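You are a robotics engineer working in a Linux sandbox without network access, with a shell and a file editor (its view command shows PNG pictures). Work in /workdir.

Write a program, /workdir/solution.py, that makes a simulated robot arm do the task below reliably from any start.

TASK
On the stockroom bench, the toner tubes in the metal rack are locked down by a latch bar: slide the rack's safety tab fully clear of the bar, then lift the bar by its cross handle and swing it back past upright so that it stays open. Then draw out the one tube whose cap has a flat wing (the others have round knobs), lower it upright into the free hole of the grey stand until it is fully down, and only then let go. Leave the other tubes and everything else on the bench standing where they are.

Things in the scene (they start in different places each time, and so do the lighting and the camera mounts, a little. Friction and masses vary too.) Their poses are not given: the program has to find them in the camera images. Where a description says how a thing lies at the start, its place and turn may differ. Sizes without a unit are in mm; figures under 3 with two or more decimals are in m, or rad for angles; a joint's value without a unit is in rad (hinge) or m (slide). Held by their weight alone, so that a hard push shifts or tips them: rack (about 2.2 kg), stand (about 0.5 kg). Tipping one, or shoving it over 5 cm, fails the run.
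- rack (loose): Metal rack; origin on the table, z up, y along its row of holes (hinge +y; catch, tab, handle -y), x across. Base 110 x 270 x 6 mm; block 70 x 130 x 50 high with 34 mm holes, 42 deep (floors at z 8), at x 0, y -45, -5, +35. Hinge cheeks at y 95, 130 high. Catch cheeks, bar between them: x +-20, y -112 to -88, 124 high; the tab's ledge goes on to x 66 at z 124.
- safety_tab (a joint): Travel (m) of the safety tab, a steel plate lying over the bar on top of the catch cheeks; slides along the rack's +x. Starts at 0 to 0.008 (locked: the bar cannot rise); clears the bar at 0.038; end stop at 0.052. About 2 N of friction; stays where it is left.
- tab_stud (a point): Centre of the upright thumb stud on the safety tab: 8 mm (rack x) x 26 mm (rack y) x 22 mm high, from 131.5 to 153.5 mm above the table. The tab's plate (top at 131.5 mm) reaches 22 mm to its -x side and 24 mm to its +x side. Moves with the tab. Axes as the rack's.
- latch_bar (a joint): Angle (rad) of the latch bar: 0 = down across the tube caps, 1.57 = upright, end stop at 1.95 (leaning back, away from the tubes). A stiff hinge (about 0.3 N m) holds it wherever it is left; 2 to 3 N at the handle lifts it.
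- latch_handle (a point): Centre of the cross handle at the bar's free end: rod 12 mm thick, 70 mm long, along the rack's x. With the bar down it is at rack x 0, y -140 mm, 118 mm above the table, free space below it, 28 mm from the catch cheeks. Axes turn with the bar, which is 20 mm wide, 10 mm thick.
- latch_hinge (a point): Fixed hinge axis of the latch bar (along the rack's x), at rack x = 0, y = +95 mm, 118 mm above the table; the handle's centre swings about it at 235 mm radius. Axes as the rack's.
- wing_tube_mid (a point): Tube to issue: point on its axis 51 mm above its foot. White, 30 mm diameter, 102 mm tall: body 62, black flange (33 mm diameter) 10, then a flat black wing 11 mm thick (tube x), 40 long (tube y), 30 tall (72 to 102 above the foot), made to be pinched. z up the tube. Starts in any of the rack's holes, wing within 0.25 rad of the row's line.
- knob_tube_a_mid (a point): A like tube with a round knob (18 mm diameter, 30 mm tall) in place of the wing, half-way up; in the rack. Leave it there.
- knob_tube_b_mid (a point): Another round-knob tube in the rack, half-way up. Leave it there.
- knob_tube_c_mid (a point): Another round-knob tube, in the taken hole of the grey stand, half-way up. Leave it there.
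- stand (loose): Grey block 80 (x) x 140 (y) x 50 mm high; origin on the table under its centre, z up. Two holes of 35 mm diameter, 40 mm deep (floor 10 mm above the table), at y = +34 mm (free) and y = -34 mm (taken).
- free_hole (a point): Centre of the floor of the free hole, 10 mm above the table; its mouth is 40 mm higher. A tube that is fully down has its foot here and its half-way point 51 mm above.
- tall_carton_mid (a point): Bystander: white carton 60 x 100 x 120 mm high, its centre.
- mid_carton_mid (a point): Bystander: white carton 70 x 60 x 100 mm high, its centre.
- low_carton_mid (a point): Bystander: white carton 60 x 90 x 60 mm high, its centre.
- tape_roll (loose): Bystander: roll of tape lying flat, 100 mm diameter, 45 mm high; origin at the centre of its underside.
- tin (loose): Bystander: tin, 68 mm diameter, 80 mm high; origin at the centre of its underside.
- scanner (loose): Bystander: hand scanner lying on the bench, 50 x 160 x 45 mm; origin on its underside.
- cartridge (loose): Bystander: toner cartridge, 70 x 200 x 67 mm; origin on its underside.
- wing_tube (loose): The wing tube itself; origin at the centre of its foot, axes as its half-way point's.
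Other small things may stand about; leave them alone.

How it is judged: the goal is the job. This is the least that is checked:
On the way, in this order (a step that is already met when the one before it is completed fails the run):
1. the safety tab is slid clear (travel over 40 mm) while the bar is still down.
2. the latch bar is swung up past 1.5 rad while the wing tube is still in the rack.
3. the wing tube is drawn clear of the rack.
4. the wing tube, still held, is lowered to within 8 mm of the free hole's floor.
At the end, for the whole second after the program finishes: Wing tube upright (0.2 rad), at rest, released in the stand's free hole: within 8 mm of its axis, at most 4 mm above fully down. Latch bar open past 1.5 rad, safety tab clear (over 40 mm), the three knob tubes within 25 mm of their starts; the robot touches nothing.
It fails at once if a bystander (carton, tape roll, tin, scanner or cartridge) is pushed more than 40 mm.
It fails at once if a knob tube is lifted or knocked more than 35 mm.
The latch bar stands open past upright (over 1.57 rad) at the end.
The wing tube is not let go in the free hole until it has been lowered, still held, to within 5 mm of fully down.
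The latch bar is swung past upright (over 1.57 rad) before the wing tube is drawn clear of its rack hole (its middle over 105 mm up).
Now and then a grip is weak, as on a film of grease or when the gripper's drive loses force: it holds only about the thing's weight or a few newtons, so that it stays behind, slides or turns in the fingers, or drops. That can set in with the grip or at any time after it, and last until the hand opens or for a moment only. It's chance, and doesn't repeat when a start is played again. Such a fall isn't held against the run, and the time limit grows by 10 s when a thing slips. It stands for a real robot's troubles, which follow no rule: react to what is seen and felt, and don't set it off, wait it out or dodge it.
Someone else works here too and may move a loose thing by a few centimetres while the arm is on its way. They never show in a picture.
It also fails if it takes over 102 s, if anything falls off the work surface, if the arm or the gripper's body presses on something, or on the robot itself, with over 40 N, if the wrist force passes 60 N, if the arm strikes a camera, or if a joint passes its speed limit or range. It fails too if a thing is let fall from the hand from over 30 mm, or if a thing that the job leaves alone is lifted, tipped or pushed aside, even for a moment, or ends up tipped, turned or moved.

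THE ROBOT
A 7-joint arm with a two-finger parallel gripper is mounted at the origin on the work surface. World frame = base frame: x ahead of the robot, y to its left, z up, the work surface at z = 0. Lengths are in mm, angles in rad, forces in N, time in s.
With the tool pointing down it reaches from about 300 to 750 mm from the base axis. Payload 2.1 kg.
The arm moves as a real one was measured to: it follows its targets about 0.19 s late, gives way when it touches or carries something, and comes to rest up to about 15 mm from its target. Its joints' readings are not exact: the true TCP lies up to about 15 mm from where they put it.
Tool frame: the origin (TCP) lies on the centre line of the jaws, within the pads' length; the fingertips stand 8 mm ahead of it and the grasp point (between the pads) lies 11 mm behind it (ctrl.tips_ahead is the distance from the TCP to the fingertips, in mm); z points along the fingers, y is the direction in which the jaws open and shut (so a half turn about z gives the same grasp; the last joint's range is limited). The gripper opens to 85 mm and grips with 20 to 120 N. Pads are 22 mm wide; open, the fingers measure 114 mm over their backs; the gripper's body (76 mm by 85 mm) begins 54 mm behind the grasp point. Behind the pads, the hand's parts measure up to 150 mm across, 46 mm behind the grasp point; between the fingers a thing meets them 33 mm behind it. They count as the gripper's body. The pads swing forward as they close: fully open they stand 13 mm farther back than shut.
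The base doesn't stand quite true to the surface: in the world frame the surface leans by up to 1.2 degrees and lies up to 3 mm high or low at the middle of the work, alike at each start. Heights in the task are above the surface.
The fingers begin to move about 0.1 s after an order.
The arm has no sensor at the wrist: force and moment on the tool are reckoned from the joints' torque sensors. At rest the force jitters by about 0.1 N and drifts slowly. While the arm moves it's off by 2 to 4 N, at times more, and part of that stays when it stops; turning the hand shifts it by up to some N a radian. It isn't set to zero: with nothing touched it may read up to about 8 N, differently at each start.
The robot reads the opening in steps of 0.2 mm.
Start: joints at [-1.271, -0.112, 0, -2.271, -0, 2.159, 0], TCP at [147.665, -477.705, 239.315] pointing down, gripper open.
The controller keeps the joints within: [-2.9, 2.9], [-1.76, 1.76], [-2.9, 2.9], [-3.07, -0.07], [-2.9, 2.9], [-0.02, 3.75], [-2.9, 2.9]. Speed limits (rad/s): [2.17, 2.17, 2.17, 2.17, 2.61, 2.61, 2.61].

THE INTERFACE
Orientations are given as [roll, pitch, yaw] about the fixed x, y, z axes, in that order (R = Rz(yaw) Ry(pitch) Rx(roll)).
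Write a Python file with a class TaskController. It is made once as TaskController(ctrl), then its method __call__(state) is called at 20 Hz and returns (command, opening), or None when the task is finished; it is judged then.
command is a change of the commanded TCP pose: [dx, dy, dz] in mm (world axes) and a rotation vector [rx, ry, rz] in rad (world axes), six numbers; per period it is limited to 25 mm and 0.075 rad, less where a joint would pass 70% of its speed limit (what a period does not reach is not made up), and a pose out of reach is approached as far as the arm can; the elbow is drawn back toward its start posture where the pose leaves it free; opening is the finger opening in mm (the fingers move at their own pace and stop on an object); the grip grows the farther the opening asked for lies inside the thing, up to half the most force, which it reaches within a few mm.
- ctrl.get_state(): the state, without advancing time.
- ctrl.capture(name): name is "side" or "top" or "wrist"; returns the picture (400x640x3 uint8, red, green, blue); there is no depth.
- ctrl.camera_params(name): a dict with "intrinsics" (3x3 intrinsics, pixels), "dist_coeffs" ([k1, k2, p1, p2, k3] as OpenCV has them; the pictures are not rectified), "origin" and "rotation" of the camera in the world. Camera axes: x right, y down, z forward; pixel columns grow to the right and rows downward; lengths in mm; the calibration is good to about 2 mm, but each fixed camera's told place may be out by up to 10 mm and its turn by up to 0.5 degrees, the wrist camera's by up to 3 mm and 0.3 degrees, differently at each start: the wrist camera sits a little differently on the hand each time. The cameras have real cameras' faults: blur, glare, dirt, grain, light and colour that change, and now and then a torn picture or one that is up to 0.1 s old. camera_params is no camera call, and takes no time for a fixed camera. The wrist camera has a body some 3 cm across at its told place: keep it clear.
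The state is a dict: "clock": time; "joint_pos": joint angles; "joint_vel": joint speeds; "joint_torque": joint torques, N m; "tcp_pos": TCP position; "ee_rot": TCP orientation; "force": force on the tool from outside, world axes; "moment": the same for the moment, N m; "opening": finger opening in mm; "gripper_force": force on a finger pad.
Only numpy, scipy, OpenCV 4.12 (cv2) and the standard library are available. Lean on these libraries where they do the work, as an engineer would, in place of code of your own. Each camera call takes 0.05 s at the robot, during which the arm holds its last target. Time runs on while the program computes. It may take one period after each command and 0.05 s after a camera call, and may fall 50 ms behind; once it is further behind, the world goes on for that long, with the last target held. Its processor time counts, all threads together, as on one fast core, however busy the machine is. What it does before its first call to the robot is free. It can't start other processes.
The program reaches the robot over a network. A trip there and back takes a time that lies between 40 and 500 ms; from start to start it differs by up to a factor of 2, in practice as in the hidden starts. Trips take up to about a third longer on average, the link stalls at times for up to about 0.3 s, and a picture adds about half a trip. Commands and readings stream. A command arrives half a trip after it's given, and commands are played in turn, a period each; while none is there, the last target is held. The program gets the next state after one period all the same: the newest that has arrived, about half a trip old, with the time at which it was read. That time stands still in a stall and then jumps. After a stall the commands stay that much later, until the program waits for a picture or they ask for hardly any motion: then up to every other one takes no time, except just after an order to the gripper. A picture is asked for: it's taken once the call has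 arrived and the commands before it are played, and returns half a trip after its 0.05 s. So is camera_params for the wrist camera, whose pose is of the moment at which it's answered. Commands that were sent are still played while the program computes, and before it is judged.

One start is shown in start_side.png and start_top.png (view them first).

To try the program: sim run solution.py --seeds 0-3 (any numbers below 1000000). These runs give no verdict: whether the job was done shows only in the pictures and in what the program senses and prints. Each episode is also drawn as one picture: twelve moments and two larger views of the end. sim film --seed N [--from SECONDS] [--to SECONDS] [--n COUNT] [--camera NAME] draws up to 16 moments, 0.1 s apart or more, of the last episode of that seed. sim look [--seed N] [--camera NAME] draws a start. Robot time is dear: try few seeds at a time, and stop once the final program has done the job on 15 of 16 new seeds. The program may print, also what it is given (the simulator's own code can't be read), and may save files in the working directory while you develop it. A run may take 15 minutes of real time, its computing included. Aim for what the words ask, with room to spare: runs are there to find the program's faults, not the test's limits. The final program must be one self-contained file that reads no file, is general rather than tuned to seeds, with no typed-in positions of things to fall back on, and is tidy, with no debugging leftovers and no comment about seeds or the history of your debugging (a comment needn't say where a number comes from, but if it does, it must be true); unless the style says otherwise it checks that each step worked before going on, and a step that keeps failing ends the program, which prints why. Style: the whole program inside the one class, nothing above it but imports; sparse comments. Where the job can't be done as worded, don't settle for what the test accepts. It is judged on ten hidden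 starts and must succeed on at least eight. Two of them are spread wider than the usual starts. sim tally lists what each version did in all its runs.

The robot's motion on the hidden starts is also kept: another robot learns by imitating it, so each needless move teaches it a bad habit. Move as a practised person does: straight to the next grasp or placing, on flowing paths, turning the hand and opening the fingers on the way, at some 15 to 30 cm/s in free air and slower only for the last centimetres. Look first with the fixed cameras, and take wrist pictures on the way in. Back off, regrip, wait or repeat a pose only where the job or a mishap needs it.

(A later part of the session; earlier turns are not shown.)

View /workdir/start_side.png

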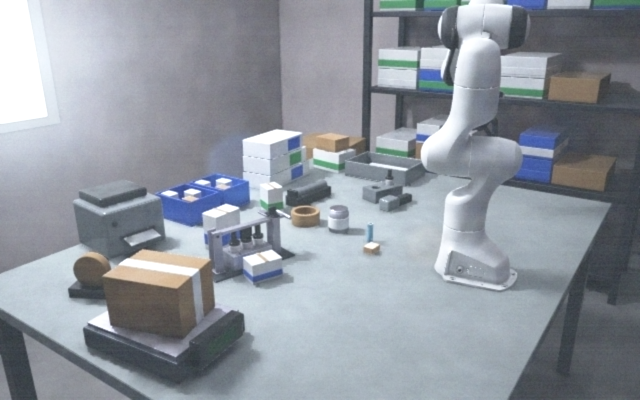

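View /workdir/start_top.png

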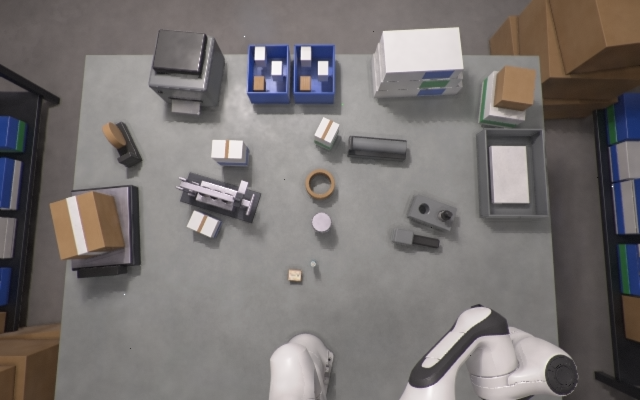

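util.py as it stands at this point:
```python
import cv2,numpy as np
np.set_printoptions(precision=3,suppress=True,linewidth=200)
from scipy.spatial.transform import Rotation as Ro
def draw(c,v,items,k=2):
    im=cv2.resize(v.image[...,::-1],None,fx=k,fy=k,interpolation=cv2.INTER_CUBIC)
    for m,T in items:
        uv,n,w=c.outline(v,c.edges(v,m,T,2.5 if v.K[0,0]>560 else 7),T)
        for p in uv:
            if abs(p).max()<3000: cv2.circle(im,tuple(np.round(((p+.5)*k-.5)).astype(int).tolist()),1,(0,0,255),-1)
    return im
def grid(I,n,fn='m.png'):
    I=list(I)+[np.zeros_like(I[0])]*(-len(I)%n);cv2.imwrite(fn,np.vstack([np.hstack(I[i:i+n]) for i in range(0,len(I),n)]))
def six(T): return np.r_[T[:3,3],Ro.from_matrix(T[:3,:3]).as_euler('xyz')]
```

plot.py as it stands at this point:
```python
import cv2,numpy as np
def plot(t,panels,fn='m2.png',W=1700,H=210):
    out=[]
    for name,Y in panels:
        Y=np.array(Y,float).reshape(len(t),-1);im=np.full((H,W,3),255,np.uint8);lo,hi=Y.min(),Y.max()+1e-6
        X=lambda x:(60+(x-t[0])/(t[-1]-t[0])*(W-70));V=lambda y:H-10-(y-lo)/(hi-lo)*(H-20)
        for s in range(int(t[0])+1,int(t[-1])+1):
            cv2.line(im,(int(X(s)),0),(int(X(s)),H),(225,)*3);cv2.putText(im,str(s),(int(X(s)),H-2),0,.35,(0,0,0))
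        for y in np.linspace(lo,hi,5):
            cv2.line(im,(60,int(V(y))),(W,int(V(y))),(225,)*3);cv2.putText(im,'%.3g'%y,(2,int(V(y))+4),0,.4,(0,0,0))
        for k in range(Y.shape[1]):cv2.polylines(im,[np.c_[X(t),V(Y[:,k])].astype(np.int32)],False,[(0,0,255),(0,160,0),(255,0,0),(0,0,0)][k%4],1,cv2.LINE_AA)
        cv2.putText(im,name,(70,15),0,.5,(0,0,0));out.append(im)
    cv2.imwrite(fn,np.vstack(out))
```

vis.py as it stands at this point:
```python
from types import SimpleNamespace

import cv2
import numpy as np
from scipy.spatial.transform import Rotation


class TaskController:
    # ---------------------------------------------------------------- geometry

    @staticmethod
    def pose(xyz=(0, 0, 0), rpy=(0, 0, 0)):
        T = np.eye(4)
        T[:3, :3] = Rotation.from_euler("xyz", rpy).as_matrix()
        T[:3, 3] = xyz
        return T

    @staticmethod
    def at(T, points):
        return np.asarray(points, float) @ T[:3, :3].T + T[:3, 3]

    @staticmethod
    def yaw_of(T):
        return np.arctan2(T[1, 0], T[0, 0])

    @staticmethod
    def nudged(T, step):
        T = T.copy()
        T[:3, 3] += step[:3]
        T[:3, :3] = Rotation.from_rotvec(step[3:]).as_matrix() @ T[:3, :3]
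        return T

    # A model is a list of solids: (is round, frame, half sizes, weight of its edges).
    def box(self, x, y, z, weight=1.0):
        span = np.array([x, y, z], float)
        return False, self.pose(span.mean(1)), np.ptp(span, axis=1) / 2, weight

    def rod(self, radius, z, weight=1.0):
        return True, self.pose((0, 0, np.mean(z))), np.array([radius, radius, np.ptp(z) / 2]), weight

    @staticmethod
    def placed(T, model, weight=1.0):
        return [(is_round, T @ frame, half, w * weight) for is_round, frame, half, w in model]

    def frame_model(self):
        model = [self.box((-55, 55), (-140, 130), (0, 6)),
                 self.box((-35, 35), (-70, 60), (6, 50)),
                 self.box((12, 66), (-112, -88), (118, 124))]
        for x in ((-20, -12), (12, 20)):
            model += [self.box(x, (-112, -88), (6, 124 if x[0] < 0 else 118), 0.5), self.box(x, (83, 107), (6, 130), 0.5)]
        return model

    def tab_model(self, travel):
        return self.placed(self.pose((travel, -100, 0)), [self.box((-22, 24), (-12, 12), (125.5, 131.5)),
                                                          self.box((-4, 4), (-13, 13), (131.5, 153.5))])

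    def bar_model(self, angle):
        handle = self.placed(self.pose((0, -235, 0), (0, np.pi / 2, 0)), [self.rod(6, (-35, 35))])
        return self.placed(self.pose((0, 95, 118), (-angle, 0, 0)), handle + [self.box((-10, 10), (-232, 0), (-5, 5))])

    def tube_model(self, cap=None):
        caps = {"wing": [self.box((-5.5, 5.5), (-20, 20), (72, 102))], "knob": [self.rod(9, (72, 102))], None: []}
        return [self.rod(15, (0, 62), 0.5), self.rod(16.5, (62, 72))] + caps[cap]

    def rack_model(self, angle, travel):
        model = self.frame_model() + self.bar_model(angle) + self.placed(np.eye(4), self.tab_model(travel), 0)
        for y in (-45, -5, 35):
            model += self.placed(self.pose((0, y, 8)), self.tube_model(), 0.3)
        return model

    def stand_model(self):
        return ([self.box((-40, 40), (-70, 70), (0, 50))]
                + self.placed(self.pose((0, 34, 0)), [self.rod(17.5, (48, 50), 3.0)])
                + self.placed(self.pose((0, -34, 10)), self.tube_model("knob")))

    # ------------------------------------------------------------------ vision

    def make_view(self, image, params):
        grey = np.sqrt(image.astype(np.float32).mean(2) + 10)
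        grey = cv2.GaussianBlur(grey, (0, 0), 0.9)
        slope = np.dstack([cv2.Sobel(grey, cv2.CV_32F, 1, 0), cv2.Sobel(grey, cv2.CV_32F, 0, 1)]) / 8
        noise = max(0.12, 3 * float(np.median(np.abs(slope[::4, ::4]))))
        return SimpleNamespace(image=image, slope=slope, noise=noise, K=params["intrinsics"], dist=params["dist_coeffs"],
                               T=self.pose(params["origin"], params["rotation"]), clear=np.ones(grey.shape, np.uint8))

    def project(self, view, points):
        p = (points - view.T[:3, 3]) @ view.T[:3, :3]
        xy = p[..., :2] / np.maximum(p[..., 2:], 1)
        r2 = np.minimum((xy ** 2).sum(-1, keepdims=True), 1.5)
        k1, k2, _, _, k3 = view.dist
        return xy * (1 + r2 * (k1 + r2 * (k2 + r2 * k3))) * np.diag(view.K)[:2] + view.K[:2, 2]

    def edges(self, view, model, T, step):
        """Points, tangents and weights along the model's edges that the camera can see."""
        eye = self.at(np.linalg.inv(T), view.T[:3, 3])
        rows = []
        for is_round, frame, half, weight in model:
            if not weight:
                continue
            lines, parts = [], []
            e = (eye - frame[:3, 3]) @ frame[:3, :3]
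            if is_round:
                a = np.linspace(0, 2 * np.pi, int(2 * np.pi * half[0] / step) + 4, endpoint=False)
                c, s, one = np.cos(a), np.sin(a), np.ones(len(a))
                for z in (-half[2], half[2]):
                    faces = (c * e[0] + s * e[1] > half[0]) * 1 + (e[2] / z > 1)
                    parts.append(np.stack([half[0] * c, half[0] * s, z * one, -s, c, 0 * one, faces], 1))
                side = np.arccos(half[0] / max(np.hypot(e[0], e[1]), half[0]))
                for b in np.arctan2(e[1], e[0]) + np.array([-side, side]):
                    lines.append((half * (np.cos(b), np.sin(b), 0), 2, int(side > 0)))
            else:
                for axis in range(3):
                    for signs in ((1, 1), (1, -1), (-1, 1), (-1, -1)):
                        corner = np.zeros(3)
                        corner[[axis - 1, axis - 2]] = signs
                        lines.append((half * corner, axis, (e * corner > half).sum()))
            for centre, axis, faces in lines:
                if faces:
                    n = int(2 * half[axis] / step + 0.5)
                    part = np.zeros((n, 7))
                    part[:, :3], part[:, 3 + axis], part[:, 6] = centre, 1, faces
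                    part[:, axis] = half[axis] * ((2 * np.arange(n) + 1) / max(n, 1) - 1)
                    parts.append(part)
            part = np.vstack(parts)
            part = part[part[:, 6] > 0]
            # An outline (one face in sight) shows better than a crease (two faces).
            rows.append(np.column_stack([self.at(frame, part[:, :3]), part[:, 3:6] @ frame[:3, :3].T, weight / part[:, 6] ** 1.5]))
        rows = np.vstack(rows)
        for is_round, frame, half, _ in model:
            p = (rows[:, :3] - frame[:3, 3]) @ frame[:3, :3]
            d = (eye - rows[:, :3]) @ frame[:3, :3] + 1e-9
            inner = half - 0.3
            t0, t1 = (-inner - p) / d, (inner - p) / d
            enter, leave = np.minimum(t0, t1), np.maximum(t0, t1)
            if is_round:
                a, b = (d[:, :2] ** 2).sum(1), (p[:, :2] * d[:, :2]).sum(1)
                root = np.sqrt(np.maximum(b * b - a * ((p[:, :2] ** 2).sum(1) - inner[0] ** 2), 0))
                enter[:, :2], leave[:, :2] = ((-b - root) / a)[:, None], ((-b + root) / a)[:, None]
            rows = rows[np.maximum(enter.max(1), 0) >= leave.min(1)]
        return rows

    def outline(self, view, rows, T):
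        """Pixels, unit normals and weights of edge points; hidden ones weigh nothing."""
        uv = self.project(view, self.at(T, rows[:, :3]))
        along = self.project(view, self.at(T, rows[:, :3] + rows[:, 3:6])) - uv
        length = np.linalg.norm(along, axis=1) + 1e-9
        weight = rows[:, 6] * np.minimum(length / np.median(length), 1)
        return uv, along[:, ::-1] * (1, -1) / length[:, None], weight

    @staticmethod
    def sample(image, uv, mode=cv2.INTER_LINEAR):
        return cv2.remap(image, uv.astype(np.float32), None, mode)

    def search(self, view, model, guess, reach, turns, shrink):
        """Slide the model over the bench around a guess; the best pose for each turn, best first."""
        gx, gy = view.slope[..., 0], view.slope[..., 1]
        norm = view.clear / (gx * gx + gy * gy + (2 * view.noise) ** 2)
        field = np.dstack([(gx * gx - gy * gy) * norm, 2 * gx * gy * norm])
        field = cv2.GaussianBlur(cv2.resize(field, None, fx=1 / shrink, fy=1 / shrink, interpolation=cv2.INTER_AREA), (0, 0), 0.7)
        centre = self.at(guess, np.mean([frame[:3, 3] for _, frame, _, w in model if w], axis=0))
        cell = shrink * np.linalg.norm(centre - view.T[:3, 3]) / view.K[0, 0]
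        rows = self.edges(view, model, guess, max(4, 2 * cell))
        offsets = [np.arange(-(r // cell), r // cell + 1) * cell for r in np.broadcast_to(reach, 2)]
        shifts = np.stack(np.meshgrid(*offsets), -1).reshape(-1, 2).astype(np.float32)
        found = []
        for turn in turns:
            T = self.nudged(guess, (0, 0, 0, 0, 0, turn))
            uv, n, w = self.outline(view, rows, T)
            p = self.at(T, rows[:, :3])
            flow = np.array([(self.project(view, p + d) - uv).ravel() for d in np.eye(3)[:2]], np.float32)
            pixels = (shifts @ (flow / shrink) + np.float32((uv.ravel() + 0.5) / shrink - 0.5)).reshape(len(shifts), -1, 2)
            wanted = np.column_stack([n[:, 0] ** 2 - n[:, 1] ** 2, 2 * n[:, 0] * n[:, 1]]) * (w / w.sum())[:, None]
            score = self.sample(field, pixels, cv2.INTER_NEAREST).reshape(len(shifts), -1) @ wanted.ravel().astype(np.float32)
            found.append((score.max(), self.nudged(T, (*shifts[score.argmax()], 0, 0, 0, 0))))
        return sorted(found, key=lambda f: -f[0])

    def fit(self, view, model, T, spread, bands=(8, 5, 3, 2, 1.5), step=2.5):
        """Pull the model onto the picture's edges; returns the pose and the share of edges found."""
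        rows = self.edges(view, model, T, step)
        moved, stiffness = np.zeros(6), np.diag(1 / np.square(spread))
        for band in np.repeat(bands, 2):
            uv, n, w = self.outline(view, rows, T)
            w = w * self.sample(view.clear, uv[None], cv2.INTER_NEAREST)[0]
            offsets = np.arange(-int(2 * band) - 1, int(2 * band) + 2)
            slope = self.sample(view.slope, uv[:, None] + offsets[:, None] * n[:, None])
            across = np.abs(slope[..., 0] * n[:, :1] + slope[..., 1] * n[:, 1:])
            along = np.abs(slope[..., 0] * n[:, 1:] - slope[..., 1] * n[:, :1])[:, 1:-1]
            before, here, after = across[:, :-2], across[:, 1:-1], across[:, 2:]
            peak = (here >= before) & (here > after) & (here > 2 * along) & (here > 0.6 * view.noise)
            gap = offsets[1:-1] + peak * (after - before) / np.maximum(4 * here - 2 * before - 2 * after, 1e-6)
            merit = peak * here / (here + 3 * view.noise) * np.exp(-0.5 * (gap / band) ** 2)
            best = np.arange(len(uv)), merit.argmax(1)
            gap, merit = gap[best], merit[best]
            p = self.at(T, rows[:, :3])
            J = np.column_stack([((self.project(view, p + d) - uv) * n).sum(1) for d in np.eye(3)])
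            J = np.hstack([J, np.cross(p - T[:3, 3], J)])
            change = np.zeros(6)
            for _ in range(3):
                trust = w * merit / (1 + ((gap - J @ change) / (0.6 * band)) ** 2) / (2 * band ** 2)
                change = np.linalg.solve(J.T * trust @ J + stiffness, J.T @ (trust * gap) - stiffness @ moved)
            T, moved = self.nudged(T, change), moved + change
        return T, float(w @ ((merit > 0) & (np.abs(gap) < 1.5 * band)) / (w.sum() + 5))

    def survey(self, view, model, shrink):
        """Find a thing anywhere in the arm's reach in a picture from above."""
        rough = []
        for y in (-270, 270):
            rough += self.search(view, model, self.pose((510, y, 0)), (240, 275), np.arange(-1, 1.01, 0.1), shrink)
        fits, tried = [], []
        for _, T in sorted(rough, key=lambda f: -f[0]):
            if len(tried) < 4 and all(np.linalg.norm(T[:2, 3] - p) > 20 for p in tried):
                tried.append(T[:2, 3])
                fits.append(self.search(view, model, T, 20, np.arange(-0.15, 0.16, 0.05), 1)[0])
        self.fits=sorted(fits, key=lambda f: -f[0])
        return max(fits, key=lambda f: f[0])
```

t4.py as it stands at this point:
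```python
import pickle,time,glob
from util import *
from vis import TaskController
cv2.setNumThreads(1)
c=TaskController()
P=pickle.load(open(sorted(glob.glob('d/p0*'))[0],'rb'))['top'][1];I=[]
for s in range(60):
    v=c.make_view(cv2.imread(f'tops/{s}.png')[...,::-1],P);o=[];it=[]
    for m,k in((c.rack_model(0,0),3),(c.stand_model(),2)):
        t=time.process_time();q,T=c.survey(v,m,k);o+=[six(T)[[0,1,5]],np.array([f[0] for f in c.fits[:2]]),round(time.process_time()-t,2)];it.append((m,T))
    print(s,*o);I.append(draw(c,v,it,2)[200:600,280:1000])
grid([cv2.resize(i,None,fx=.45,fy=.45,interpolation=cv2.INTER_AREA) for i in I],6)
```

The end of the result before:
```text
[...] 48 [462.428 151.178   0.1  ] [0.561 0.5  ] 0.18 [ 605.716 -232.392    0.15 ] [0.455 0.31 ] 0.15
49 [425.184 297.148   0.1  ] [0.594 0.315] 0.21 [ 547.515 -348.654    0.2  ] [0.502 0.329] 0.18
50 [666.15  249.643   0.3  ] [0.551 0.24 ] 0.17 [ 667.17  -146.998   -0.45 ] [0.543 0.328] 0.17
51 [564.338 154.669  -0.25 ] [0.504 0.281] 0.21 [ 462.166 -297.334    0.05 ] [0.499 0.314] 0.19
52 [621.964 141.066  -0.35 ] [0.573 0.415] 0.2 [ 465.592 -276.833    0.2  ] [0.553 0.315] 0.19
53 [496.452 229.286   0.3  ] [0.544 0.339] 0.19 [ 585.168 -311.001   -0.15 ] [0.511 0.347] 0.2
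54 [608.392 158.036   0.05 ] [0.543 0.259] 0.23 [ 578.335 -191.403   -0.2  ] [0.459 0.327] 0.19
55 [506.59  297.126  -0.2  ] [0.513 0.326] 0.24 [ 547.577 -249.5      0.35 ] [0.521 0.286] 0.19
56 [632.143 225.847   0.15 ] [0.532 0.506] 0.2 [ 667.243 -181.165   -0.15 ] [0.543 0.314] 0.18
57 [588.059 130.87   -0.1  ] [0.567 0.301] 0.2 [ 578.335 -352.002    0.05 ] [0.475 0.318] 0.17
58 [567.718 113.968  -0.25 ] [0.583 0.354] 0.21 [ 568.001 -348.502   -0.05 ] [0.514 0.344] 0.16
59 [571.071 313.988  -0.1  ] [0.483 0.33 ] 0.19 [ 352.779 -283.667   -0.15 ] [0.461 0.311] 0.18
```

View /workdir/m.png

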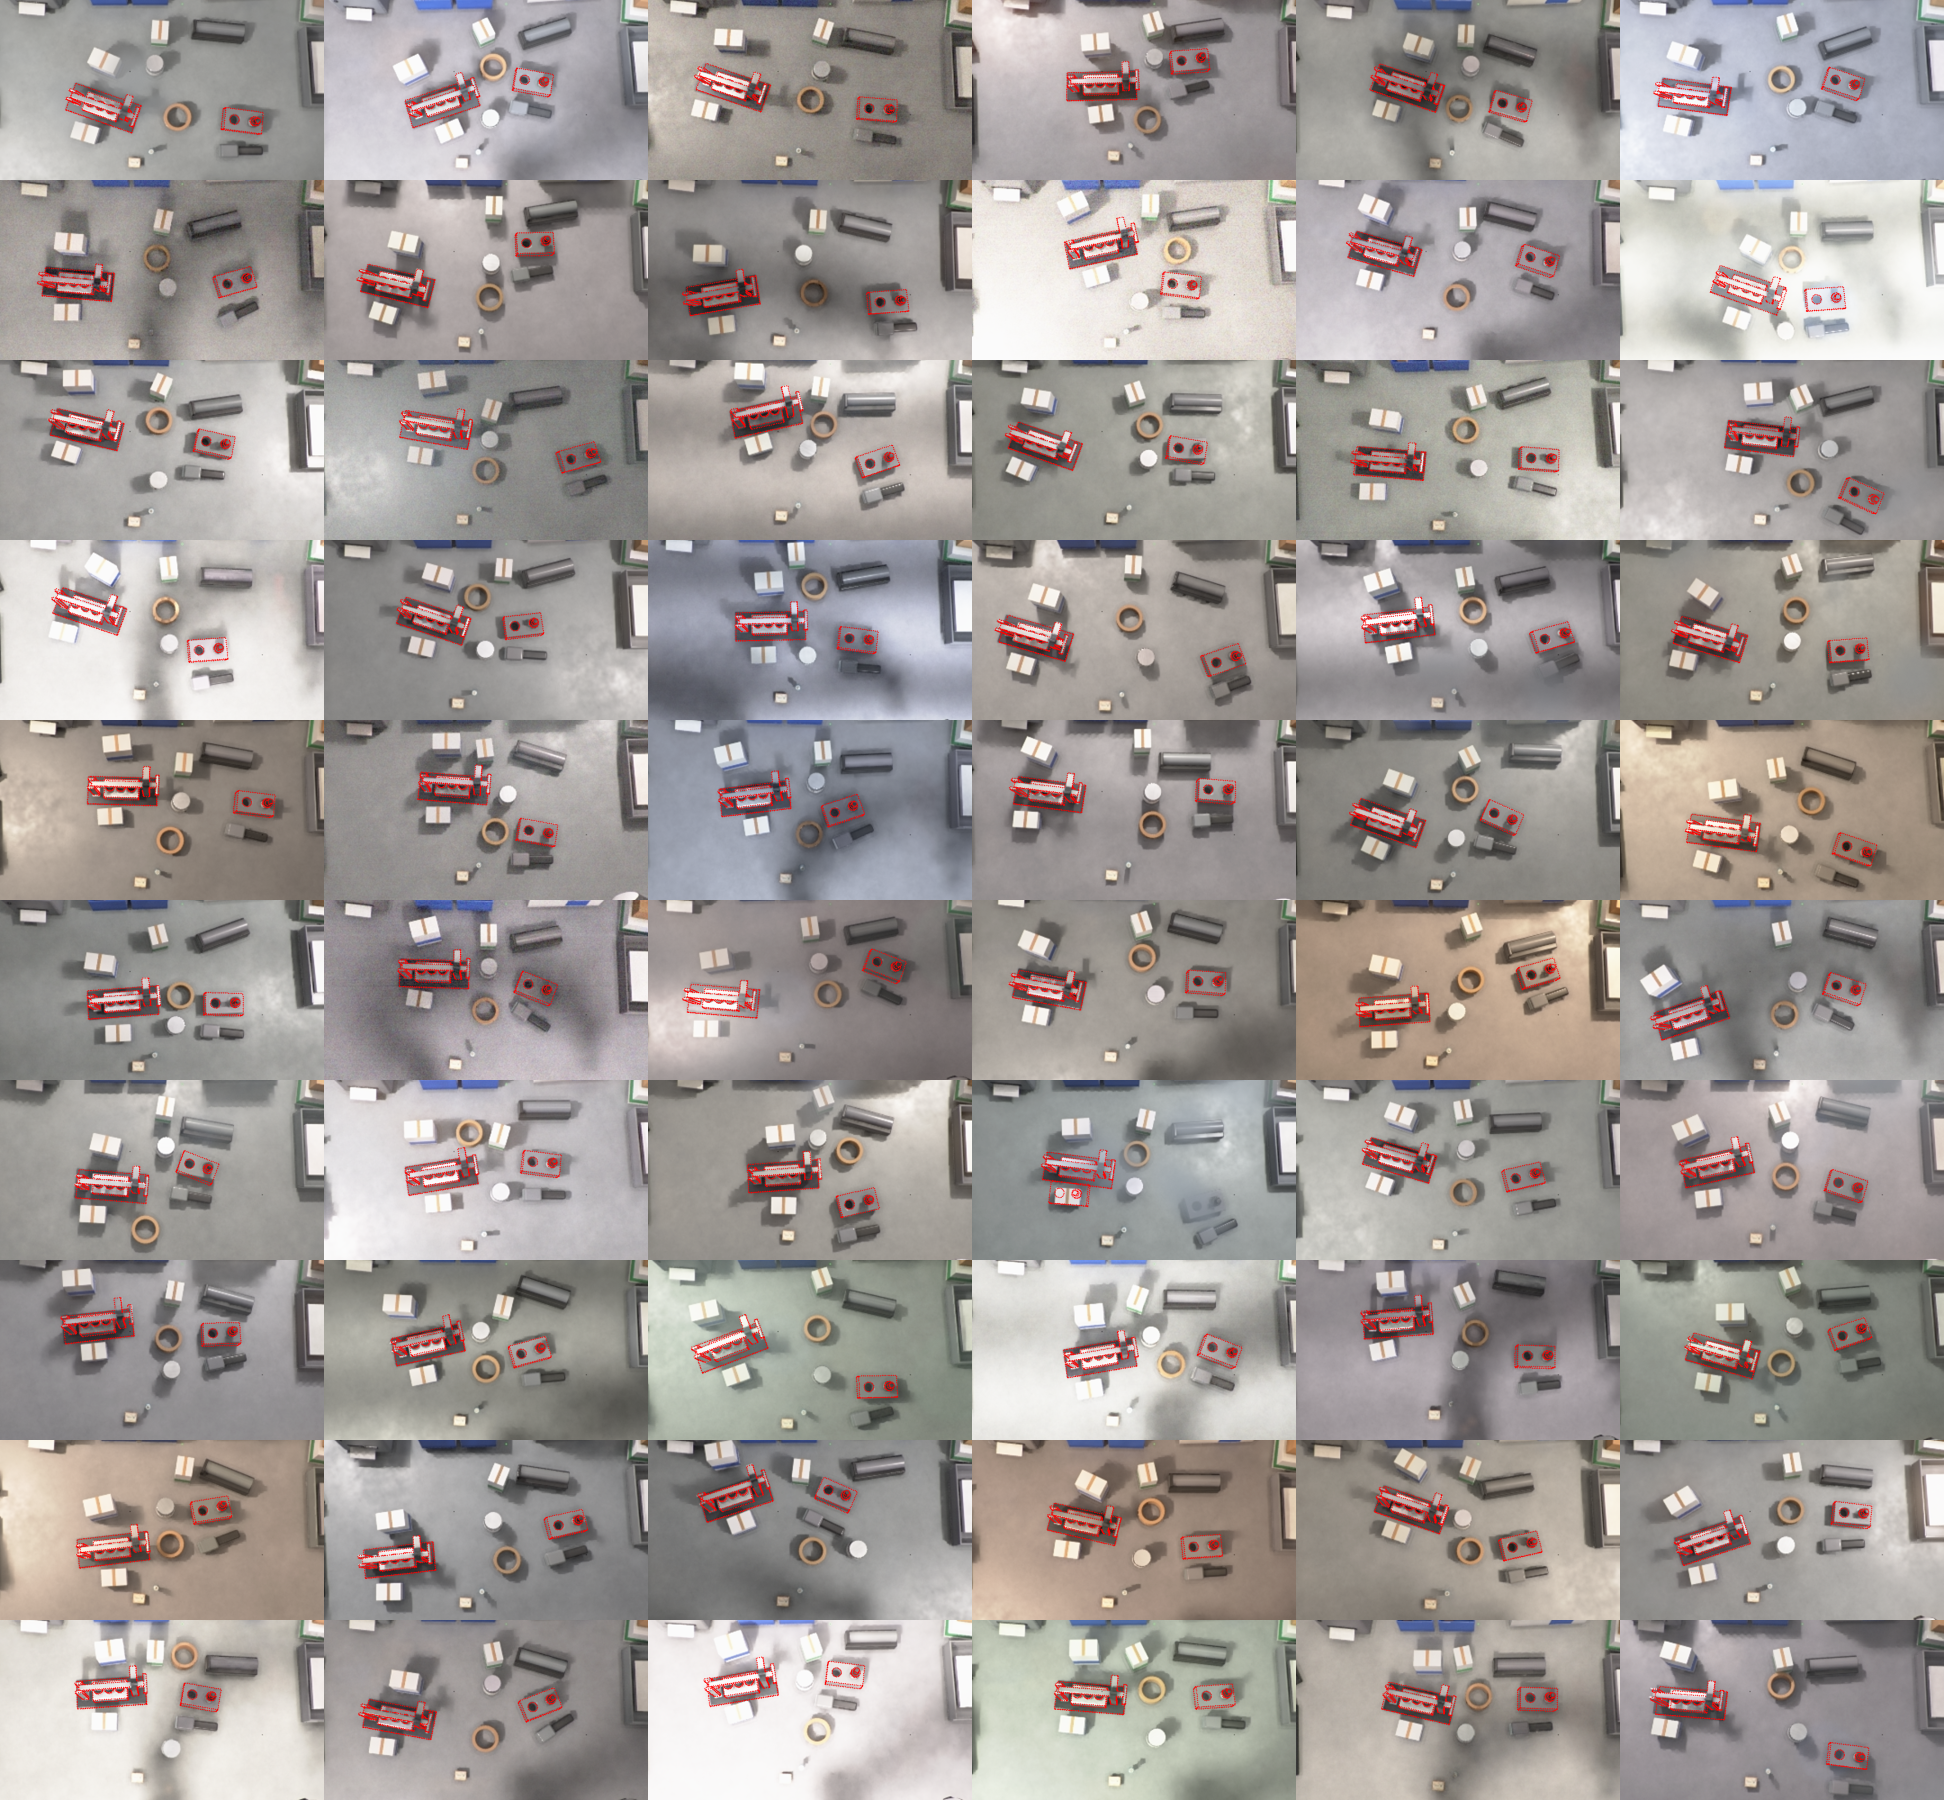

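```bash
cd /workdir; python3 - <<'E'
s=open('vis.py').read()
s=s[:s.index("    def survey")]
s=s.replace("from types import","from collections import deque\nfrom types import")
s=s.replace('''class TaskController:
''','''class TaskController:
    """Unlatches the rack and moves the wing tube to the stand. Units: mm, rad, N, s.

    Things are found by matching edge models to the pictures. Hand poses are kept
    with z up and the jaws along y; the wrist camera is on the hand's -x side.
    """

    PERIOD = 0.05
    FAST, NEAR, SLOW = 270, 130, 45
    TRIES = 4
    RACK_HOLES = (-45, -5, 35)
    HINGE, BAR_RADIUS, BAR_OPEN = np.array([0, 95, 118]), 235, 1.84
    STUD_X, TAB_OPEN = -4, 49
    WING_GRIP = 87

    def __init__(self, ctrl):
        cv2.setNumThreads(1)
        self.ctrl = ctrl
        self.state = ctrl.get_state()
        self.sent = self.goal = self.hand()
        self.trail = deque([self.goal] * 11, 11)
        self.forces = deque([self.state["force"]] * 8, 8)
        self.trim = np.zeros(6)
        self.fresh = True
        self.opening = 85.0
        self.mount = self.rack = self.stand = self.held = None
        self.bar, self.tab = 0.0, 4.0
        self.job = self.run()

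    def __call__(self, state):
        self.fresh = state["clock"] > self.state["clock"]
        self.state = state
        self.forces.append(state["force"])
        try:
            return next(self.job, None)
        except RuntimeError as error:
            print(f"Stopped: {error}")
            return None

#TASK
''')
s+='''    def survey(self, view, model, shrink):
        """Likely poses of a thing anywhere in the arm's reach, with their scores."""
        rough, found, tried = [], [], []
        for x in (400, 630):
            for y in (-400, -135, 135, 400):
                rough += self.search(view, model, self.pose((x, y, 0)), (120, 140), np.arange(-0.9, 0.91, 0.1), shrink)
        for _, T in sorted(rough, key=lambda f: -f[0]):
            if len(tried) < 8 and all(np.linalg.norm(T[:2, 3] - p) > 20 for p in tried):
                tried.append(T[:2, 3])
                found.append(self.search(view, model, T, 15, np.arange(-0.1, 0.11, 0.05), 1)[0])
        return found

    def darkness(self, view, T, centre):
        """Near 1 where a spot is darker than an even ring around it."""
        a = np.linspace(0, 2 * np.pi, 16, endpoint=False)
        circles = np.multiply.outer((7, 27), np.column_stack([np.cos(a), np.sin(a), 0 * a]))
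        spot, ring = self.sample(view.image, self.project(view, self.at(T, circles + centre))).mean(2)
        depth = np.median(ring) - spot.mean()
        return depth / (abs(depth) + 2 * ring.std() + 3)

    def scan(self, view, model_of, values, T):
        """The joint value whose model matches the picture best, and its score."""
        scores = [self.search(view, model_of(value), T, 1.5, [0], 2)[0][0] for value in values]
        return values[np.argmax(scores)], max(scores)

    def locate(self, view, model, guess, reach, tilt):
        """Pose of a thing in a wrist picture; searches around the guess unless it plainly still fits."""
        spread = (10, 10, 10, tilt, tilt, 0.1)
        fits = [self.fit(view, model, guess, spread)]
        if fits[0][1] < 0.75:
            found = []
            for rise in (-8, 8):
                found += self.search(view, model, self.nudged(guess, (0, 0, rise, 0, 0, 0)), reach, np.arange(-0.3, 0.31, 0.05), 8)
            for _, T in sorted(found, key=lambda f: -f[0])[:3]:
                fits.append(self.fit(view, model, T, spread, (14, 9, 5, 3, 1.5), 5))
        return self.fit(view, model, max(fits, key=lambda f: f[1])[0], spread, (5, 3, 1.5))

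    def fixed_view(self, name):
        return self.make_view(self.ctrl.capture(name), self.ctrl.camera_params(name))

    def calibrate_wrist(self):
        """Correct the camera's told place on the hand by where it sees the pads."""
        image = self.ctrl.capture("wrist")
        self.lens = self.ctrl.camera_params("wrist")
        self.state = self.ctrl.get_state()
        view = self.make_view(image, self.lens)
        view.T = self.mount = np.linalg.inv(self.hand()) @ view.T
        T, share = self.fit(view, self.pad_model(), np.eye(4), (2, 2, 2, 1e-4, 1e-4, 1e-4), (12, 8, 5, 3, 1.5), 0.7)
        if share > 0.5 and np.abs(T[:3, 3]).max() < 5:
            self.mount = np.linalg.inv(T) @ self.mount

    def wrist_view(self):
        image = self.ctrl.capture("wrist")
        self.state = self.ctrl.get_state()
        self.trail.extend([self.goal] * 5)
        view = self.make_view(image, self.lens)
        view.hand = self.hand()
        view.T = view.hand @ self.mount
        gap, tips = self.state["opening"] / 2, self.tips(self.state["opening"])
        links = [self.box((-15, 15), (side * (gap + 5), side * (gap + 21)), (tips + 16, tips + 60)) for side in (-1, 1)]
        self.mask(view, self.pad_model() + links, view.hand)
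        return view

    def mask(self, view, model, T):
        a = np.linspace(0, 2 * np.pi, 16, endpoint=False) + 0.1
        ring = np.column_stack([np.cos(a), np.sin(a)])
        for is_round, frame, half, _ in model:
            corners = [(*xy, z) for xy in (ring if is_round else np.sign(ring)) for z in (-1, 1)]
            uv = self.project(view, self.at(T @ frame, corners * (half + 1.5)))
            cv2.fillConvexPoly(view.clear, cv2.convexHull(uv.astype(np.int32)), 0)
        view.fields.clear()
'''
a=s.index("        gx, gy = view.slope");b=s.index("        centre = self.at(guess")
s=s[:a]+"        field = self.field(view, shrink)\n"+s[b:]
s=s.replace("    def search(",'''    @staticmethod
    def field(view, shrink):
        """Edge directions as doubled angles, which makes them blind to which side is the brighter."""
        if shrink not in view.fields:
            gx, gy = cv2.split(view.slope)
            power = gx * gx + gy * gy
            norm = view.clear / (power + 0.3 * cv2.blur(power, (15, 15)) + view.noise ** 2)
            field = cv2.merge([(gx * gx - gy * gy) * norm, 2 * gx * gy * norm])
            field = cv2.resize(field, None, fx=1 / shrink, fy=1 / shrink, interpolation=cv2.INTER_AREA)
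            view.fields[shrink] = cv2.GaussianBlur(field, (0, 0), 0.7)
        return view.fields[shrink]

    def search(''')
s=s.replace("clear=np.ones(grey.shape, np.uint8))","clear=np.ones(grey.shape, np.uint8), fields={})")
s=s.replace("for y in (-45, -5, 35):","for y in self.RACK_HOLES:").replace("self.pose((travel, -100, 0))","self.pose((self.STUD_X + travel, -100, 0))")
s=s.replace('''    def stand_model(self):''','''    def tips(self, opening):
        """Height of the fingertips above the TCP."""
        return 13 * (opening / 85) ** 3 - self.ctrl.tips_ahead

    def pad_model(self):
        gap, tips = self.state["opening"] / 2, self.tips(self.state["opening"])
        return [self.box((-11, 11), (side * gap, side * (gap + 7)), (tips, tips + 37)) for side in (-1, 1)]

    def stand_model(self):''')
s=s.replace('self.tube_model("knob")))','self.tube_model("knob"), 0.4))').replace("(48, 50), 3.0","(48, 50), 2.0")
task='''    # ---------------------------------------------------------------- the job

    def run(self):
        self.find_things()
        self.calibrate_wrist()
        yield from self.slide_tab()
        yield from self.open_bar()
        yield from self.draw_tube()
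        yield from self.seat_tube()
        print("Done: the latch is open and the wing tube stands in the free hole.")

    def find_things(self):
        for _ in range(self.TRIES):
            view = self.fixed_view("top")
            rack_score, self.rack = max(self.survey(view, self.rack_model(0, 0), 3), key=lambda f: f[0])
            self.mask(view, self.rack_model(0, 0), self.rack)
            stands = [(score + 0.3 * self.darkness(view, T, (0, 34, 50)), T) for score, T in self.survey(view, self.stand_model(), 2)]
            stand_score, self.stand = max(stands, key=lambda f: f[0])
            if min(rack_score, stand_score) > 0.3:
                return
        raise RuntimeError("the rack and the stand are not both to be seen from above")

    def over_rack(self, x, y, z, turn=0.0):
        """Hand pose with the jaws across the row of holes and the camera away from the hinge."""
        return self.rack @ self.pose((x, y, z), (0, 0, np.pi / 2 + turn))

    def see_rack(self, tilt=0.01):
        for _ in range(self.TRIES):
            yield from self.settle()
            view = self.wrist_view()
            T, share = self.locate(view, self.rack_model(self.bar, self.tab), self.rack, 70, tilt)
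            if share > 0.5:
                self.rack = T
                return view
        raise RuntimeError("the wrist camera cannot make out the rack")

    def slide_tab(self):
        self.opening = 36.0
        yield from self.move(self.route(self.goal, self.over_rack(0, -105, 215)))
        view = yield from self.see_rack(tilt=0.04)
        self.tab, _ = self.scan(view, self.tab_model, np.arange(-6.0, 14), self.rack)
        for attempt in range(self.TRIES):
            x = self.STUD_X + self.tab
            self.opening = 36.0
            path = [(self.over_rack(x, -100, 175), self.NEAR), (self.over_rack(x, -100, 146), 1.5 * self.SLOW)]
            if (yield from self.grasp(path, 8)):
                end = self.over_rack(self.STUD_X + self.TAB_OPEN, -100, 146)
                blocked = self.feels(7, -self.rack[:3, 0])
                if (yield from self.move([(end, 1.5 * self.SLOW)], blocked, trim=False)):
                    yield from self.arrive(2.0, blocked)
            x = self.at(np.linalg.inv(self.rack), self.goal[:3, 3])[0]
            yield from self.release(85)
            yield from self.move([(self.over_rack(x, -112, 170), self.NEAR), (self.over_handle(0, 60), self.NEAR)])
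            self.tab = x - self.STUD_X
            view = yield from self.see_rack()
            self.tab, _ = self.scan(view, self.tab_model, np.arange(0.0, 58), self.rack)
            if self.tab > 43:
                return
        raise RuntimeError("the safety tab will not slide clear")

    def over_handle(self, angle, height=0.0):
        """Hand pose that holds the handle by its two ends, so that it can turn between the pads."""
        x, y, z = self.HINGE + self.BAR_RADIUS * np.array([0, -np.cos(angle), np.sin(angle)])
        return self.over_rack(x, y, z - 14 - self.tips(70) + height)

    def hand_angle(self):
        _, y, z = self.at(np.linalg.inv(self.rack) @ self.hand(), (0, 0, 14 + self.tips(70))) - self.HINGE
        return np.arctan2(z, -y)

    def open_bar(self):
        for _ in range(self.TRIES):
            path = [(self.over_handle(self.bar, 28), self.NEAR), (self.over_handle(self.bar), 1.5 * self.SLOW)]
            if (yield from self.grasp(path, 70)):
                jammed = self.feels(20)
                arc = [(self.over_handle(a), 170) for a in np.linspace(self.bar, self.BAR_OPEN, 30)[1:]]
                yield from self.move(arc, lambda: jammed() or not self.holds(70), trim=False)
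                yield from self.settle()
                self.bar = self.hand_angle()
                if self.holds(70) and self.bar > 1.72:
                    yield from self.release(85)
                    return
            yield from self.release(85)
            yield from self.move([(self.over_handle(self.bar, 50), self.NEAR)])
            yield from self.settle()
            self.bar, _ = self.scan(self.wrist_view(), self.bar_model, np.arange(0, 1.96, 0.01), self.rack)
        raise RuntimeError("the latch bar will not swing open")

    def find_wing(self, view):
        rated = []
        for y in self.RACK_HOLES:
            seat = self.rack @ self.pose((0, y, 8))
            wing, T = self.search(view, self.tube_model("wing"), seat, 4, np.arange(-0.4, 0.41, 0.05), 2)[0]
            knob, _ = self.search(view, self.tube_model("knob"), seat, 4, [0], 2)[0]
            rated.append((wing - knob, T))
        rated.sort(key=lambda f: -f[0])
        return rated[0][1], [r[0] for r in rated]

    def draw_tube(self):
        clear = self.nudged(self.goal, (*self.rack[:3, :3] @ (0, -70, 5), 0, 0, 0))
        yield from self.move([(clear, self.FAST), (self.over_rack(0, 0, 205), self.FAST, 44.0)])
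        for _ in range(self.TRIES):
            view = yield from self.see_rack()
            tube, _ = self.find_wing(view)
            grip = tube @ self.pose((0, 0, self.WING_GRIP), (0, 0, np.pi / 2))
            self.opening = 32.0
            if (yield from self.grasp([(self.raised(grip, 75), self.NEAR), (self.raised(grip, 28), self.NEAR), (grip, 1.5 * self.SLOW)], 11)):
                self.held = np.linalg.inv(grip) @ tube
                top = self.raised(grip, 175)
                path = [(self.raised(grip, 45), 2 * self.SLOW), (top, self.FAST)] + self.route(top, self.over_hole(135))
                if (yield from self.move(path, lambda: not self.holds(11))):
                    return
            raise RuntimeError("lost")
        raise RuntimeError("the wing tube will not come out of the rack")

    def over_hole(self, height):
        """Hand pose that has the held tube upright with its foot at this height over the free hole."""
        tube = self.stand @ self.pose((0, 34, height))
        bearing = np.arctan2(tube[1, 3], tube[0, 3])
        yaw = min(self.yaw_of(self.goal @ self.held), bearing + 0.75)  # spares the last joint's range
        return tube @ self.pose(rpy=(0, 0, yaw - self.yaw_of(tube))) @ np.linalg.inv(self.held)

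    def see_stand(self, tilt):
        for _ in range(self.TRIES):
            yield from self.settle()
            view = self.wrist_view()
            T, q = self.fit(view, self.tube_model("wing"), view.hand @ self.held, (2, 2, 2, .02, .02, .01), step=1)
            self.mask(view, self.tube_model("wing"), T)
            T, share = self.locate(view, self.stand_model(), self.stand, 70, tilt)
            if share > 0.45:
                self.stand = T
                return
        raise RuntimeError("the wrist camera cannot make out the stand")

    def seat_tube(self):
        yield from self.see_stand(0.03)
        yield from self.move([(self.over_hole(115), self.NEAR), (self.over_hole(66), self.NEAR)])
        yield from self.see_stand(0.01)
        yield from self.move([(self.over_hole(58), self.SLOW)])
        yield from self.arrive(1.2)
        down = self.feels(6, self.stand[:3, 2])
        if (yield from self.move([(self.over_hole(20), self.SLOW), (self.over_hole(8), self.SLOW / 2)], down)):
            yield from self.arrive(0.5, down)
        yield from self.settle()
        yield from self.release(40)
        yield from self.move([(self.raised(self.goal, 70), self.NEAR)])
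        yield from self.settle()
        self.wrist_view()

    # ------------------------------------------------------------------ motion

    def hand(self):
        return self.pose(self.state["tcp_pos"], self.state["ee_rot"]) @ np.diag([1.0, -1, -1, 1])

    def raised(self, T, height):
        return T @ self.pose((0, 0, height))

    @staticmethod
    def between(a, b):
        return np.r_[b[:3, 3] - a[:3, 3], Rotation.from_matrix(b[:3, :3] @ a[:3, :3].T).as_rotvec()]

    def step(self, trim=True):
        """One command toward the goal; at low speed a trim takes up what joint friction leaves."""
        self.trail.append(self.goal)
        motion = self.between(self.trail[0], self.goal)
        travel = np.linalg.norm(motion[:3])
        if travel > 80:
            self.trim *= 0.9
        elif trim and self.fresh:
            error = self.between(self.hand(), self.trail[4])
            if travel > 1:
                error[:3] -= motion[:3] * (motion[:3] @ error[:3]) / travel ** 2
            error[3:] *= np.abs(motion[3:]) < 0.05
            cap = np.repeat((4, 0.03), 3)
            self.trim = np.clip(self.trim + 0.09 * np.clip(error, -cap, cap), -3 * cap, 3 * cap)
        command = self.between(self.sent, self.nudged(self.goal, self.trim))
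        command /= max(1, np.linalg.norm(command[:3]) / 20, np.linalg.norm(command[3:]) / 0.07)
        self.sent = self.nudged(self.sent, command)
        return command, self.opening

    def move(self, path, stop=None, trim=True):
        """Flow through (pose, speed[, opening]) legs; returns False if `stop` cut the move short."""
        poses = [self.goal] + [leg[0] for leg in path]
        knots = np.array([[*T[:3, 3], *Rotation.from_matrix(T[:3, :3]).as_euler("xyz")] for T in poses])
        legs = np.diff(knots, axis=0)
        spans = np.maximum(np.linalg.norm(legs[:, :3], axis=1) / [leg[1] for leg in path], np.linalg.norm(legs[:, 3:], axis=1) / 1.25)
        times = np.r_[0, np.cumsum(spans + 1e-6)]
        window = np.hanning(11 if max(leg[1] for leg in path) > self.NEAR else 8)[1:-1]
        lead = (len(window) - 1) * self.PERIOD
        clock = np.arange(self.PERIOD - lead, times[-1] + lead + self.PERIOD, self.PERIOD)
        track = [np.convolve(np.interp(clock, times, k), window / window.sum(), "valid") for k in (times, *knots.T)]
        for time, *point in zip(*track):
            for begin, leg in zip(times, path):
                if len(leg) > 2 and time >= begin:
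                    self.opening = leg[2]
            self.goal = self.pose(point[:3], point[3:])
            yield self.step(trim)
            if stop and stop():
                return False
        return True

    def route(self, start, end):
        """Legs of a free move, bowed outward where the straight line passes near the base."""
        u = np.linspace(0, 1, 9)[1:, None]
        ends = np.array([[*T[:3, 3], *Rotation.from_matrix(T[:3, :3]).as_euler("xyz")] for T in (start, end)])
        points = ends[0] + u * (ends[1] - ends[0])
        middle = ends[:, :2].mean(0)
        points[:, :2] += 4 * u * (1 - u) * middle * max(0, 390 / np.linalg.norm(middle) - 1)
        return [(self.pose(p[:3], p[3:]), self.FAST) for p in points]

    def settle(self):
        """Let the lagging arm catch up."""
        for _ in range(20):
            before = self.state
            yield self.step()
            elapsed = self.state["clock"] - before["clock"]
            speed = np.linalg.norm(self.state["tcp_pos"] - before["tcp_pos"]) / max(elapsed, 1e-3)
            if self.fresh and speed < 25 and np.linalg.norm(self.state["tcp_pos"] - self.goal[:3, 3]) < 12:
                return

    def arrive(self, tolerance, stop=None):
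        for _ in range(24):
            if stop and stop():
                return False
            if np.linalg.norm(self.state["tcp_pos"] - self.goal[:3, 3]) < tolerance:
                break
            yield self.step()
        return True

    def feels(self, limit, direction=None):
        """A test for whether the force has grown by `limit` from what it is now."""
        rest = np.mean(self.forces, axis=0)

        def test():
            change = (self.forces[-1] + self.forces[-2]) / 2 - rest
            return (np.linalg.norm(change) if direction is None else change @ direction) > limit
        return test

    def holds(self, width):
        return abs(self.state["opening"] - width) < 3.5

    def grasp(self, path, width):
        bumped = self.feels(9)
        if not ((yield from self.move(path, bumped)) and (yield from self.arrive(4, bumped))):
            self.goal = self.raised(self.hand(), 2)
            return False
        self.opening = width - 7.0
        widths = deque(maxlen=3)
        for _ in range(30):
            yield self.step(trim=self.state["opening"] > width + 8)
            if self.fresh:
                widths.append(self.state["opening"])
            if len(widths) == 3 and np.ptp(widths) < 0.5 and widths[-1] < width + 5:
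                break
        return self.holds(width)

    def release(self, opening):
        free = min(self.state["opening"] + 10, opening - 2)
        self.opening = float(opening)
        for _ in range(30):
            yield self.step(trim=False)
            if self.state["opening"] > free:
                return
        raise RuntimeError("the gripper will not open")
'''
open('solution.py','w').write(s.replace("#TASK",task))
E
cat > devtail.py <<'E'

import pickle,time as _t
_Base=TaskController
def _six(T): return np.r_[T[:3,3],Rotation.from_matrix(T[:3,:3]).as_euler('xyz')]
class TaskController(_Base):
    def __init__(s,c):
        np.set_printoptions(precision=3,suppress=True,linewidth=200)
        s.L=[];s.V=[];s.ev=[];super().__init__(c)
    def say(s,*a): s.ev.append(' '.join(['%.2f'%s.state['clock']]+[str(x) for x in a]))
    def __call__(s,st):
        try: r=super().__call__(st)
        except Exception:
            import traceback;traceback.print_exc();r=None
        s.L.append((st,s.goal,s.sent,s.opening,s.rack,s.stand,s.held))
        if r is None or len(s.L)%100==0:
            if not hasattr(s,'fn'): s.fn='d/run_%.3f_%.3f.pkl'%tuple(s.V[0]['T'][:2,3])
            pickle.dump((s.L,s.V,s.ev),open(s.fn,'wb'))
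        return r
    def make_view(s,im,p):
        v=super().make_view(im,p);s.V.append(dict(im=im,p=p,T=v.T,st=s.state,items=[],rack=s.rack,stand=s.stand,held=s.held,bar=s.bar,tab=s.tab,mount=s.mount));return v
    def note(s,v,m,T): s.V[-1]['T']=v.T;s.V[-1]['items'].append((m,T))
    def locate(s,v,m,g,*a,**k):
        t=_t.process_time();s.inl=1;T,q=super().locate(v,m,g,*a,**k);s.inl=0;s.note(v,m,T);s.say('locate',_six(T),'d',s.between(g,T)[:3],'q %.2f cpu %.2f'%(q,_t.process_time()-t));return T,q
    def fit(s,v,m,g,*a,**k):
        T,q=super().fit(v,m,g,*a,**k)
        if not getattr(s,'inl',0): s.note(v,m,T);s.say('fit',_six(np.linalg.inv(g)@T),'%.2f'%q)
        return T,q
    def scan(s,v,f,x,T,*a):
        r=super().scan(v,f,x,T,*a);s.note(v,f(r[0]),T);s.say('scan',np.array(r));return r
    def find_wing(s,v):
        r=super().find_wing(v);s.note(v,s.tube_model('wing'),r[0]);s.say('wing',_six(np.linalg.inv(s.rack)@r[0]),np.array(r[1]));return r
    def grasp(s,p,w,*a,**k):
        r=yield from super().grasp(p,w,*a,**k);s.say('grasp',w,r,'%.1f %.0fN'%(s.state['opening'],s.state['gripper_force']),_six(np.linalg.inv(s.goal)@s.hand()));return r
    def release(s,o):
        s.say('release','%.1f'%s.state['opening'],_six(np.linalg.inv(s.rack)@s.hand()) if s.held is None else _six(np.linalg.inv(s.stand)@s.hand()@s.held));yield from super().release(o)
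    def move(s,*a,**k):
        r=yield from super().move(*a,**k)
        if not r: s.say('move stopped',s.state['force'],s.state['opening'])
        return r
E
cat > dev.sh <<'E'
#!/bin/bash
# usage: dev.sh seed... ; runs solution + logging tail, one seed at a time
cd /workdir; cat solution.py devtail.py $EXTRA > dev.py
for s in "$@"; do rm -f d/run_*; sim run dev.py --seeds $s | grep -v -e '^1 run' -e 'printed:' | sed 's/(forces smoothed.*limit)//'; mv d/run_* d/s$s.pkl; [ -z "$Q" ] && python3 -c "
import pickle;print('\n'.join(pickle.load(open('d/s$s.pkl','rb'))[2]))" | tr -s ' '; done; true
E
cat > show.py <<'E'
import sys,pickle
from util import *
from plot import plot
from solution import TaskController as C
c=C.__new__(C);L,V,ev=pickle.load(open(f'd/s{sys.argv[1]}.pkl','rb'));I=[]
for d in V:
    v=c.make_view(d['im'],d['p']);v.T=d['T'];I.append(cv2.resize(draw(c,v,d['items'],2),None,fx=.5,fy=.5,interpolation=cv2.INTER_AREA))
grid(I,3)
t=np.array([l[0]['clock'] for l in L]);H=[c.pose(l[0]['tcp_pos'],l[0]['ee_rot'])@np.diag([1.,-1,-1,1]) for l in L];R=L[-1][4][:3,:3]
E=np.array([c.between(L[max(0,i-6)][1],h) for i,h in enumerate(H)]);Tr=np.array([c.between(l[1],l[2]) for l in L]);F=np.array([l[0]['force'] for l in L])
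plot(t,[('pos rack',[c.at(np.linalg.inv(L[-1][4]),h[:3,3]).clip(-200,400) for h in H]),('err',(E[:,:3]@R).clip(-8,8)),('rot',(E[:,3:]@R).clip(-.04,.04)),('trim',Tr[:,:3]@R),('F',(F-F[min(75,len(F)-1)])@R),('o',[(l[0]['opening'],l[3],l[0]['gripper_force']) for l in L])],H=170)
E
chmod +x dev.sh
cat > t5.py <<'E'
import pickle,time,glob
from util import *
from types import SimpleNamespace as N
from solution import TaskController as C
cv2.setNumThreads(1)
c=C.__new__(C);c.ctrl=N(tips_ahead=8)
fs=sorted(glob.glob('d/p0*'));I=[]
for f in fs:
    d=pickle.load(open(f,'rb'));c.state=d['st'];v=c.make_view(*d['wrist']);v.T=np.linalg.inv(c.hand())@v.T
    T,q=c.fit(v,c.pad_model(),np.eye(4),(2,2,2,1e-4,1e-4,1e-4),(12,8,5,3,1.5),.7);print(six(T),q);I.append(draw(c,v,[(c.pad_model(),T)],3)[930:])
grid(I,1)
P=pickle.load(open(fs[0],'rb'))['top'][1];o=[]
for s in range(60):
    v=c.make_view(cv2.imread(f'tops/{s}.png')[...,::-1].copy(),P);t=time.process_time()
    q,R=max(c.survey(v,c.rack_model(0,0),3),key=lambda f:f[0]);c.mask(v,c.rack_model(0,0),R)
    S=sorted([(a+.3*c.darkness(v,T,(0,34,50)),T) for a,T in c.survey(v,c.stand_model(),2)],key=lambda f:-f[0])
    o.append([s,q,*six(S[0][1])[[0,1,5]],S[0][0],max([a for a,T in S if np.linalg.norm(T[:2,3]-S[0][1][:2,3])>25]),time.process_time()-t])
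o=np.array(o);print(o[np.argsort(o[:,5]-o[:,6])[:6]],o.min(0),o.max(0))
E
OMP_NUM_THREADS=1 python3 t5.py
```

View /workdir/m.png

```text
[ 1.426 -2.083  0.527 -0.    -0.     0.   ] 0.7120779132473215
[ 1.671  0.82   1.078 -0.    -0.     0.   ] 0.7239324118468087
[[  36.       0.41   541.11  -179.48    -0.3      0.687    0.541    0.407]
 [  28.       0.513  499.791 -208.18    -0.45     0.712    0.558    0.368]
 [  11.       0.45   416.603 -204.883    0.05     0.704    0.532    0.396]
 [  54.       0.463  582.106 -193.105   -0.25     0.682    0.493    0.408]
 [  27.       0.474  597.799 -360.656   -0.1      0.722    0.525    0.375]
 [  25.       0.493  443.287 -234.88    -0.2      0.723    0.515    0.402]] [   0.       0.395  351.237 -396.492   -0.45     0.524    0.183    0.359] [  59.       0.542  667.645 -148.675    0.35     0.817    0.558    0.431]
```

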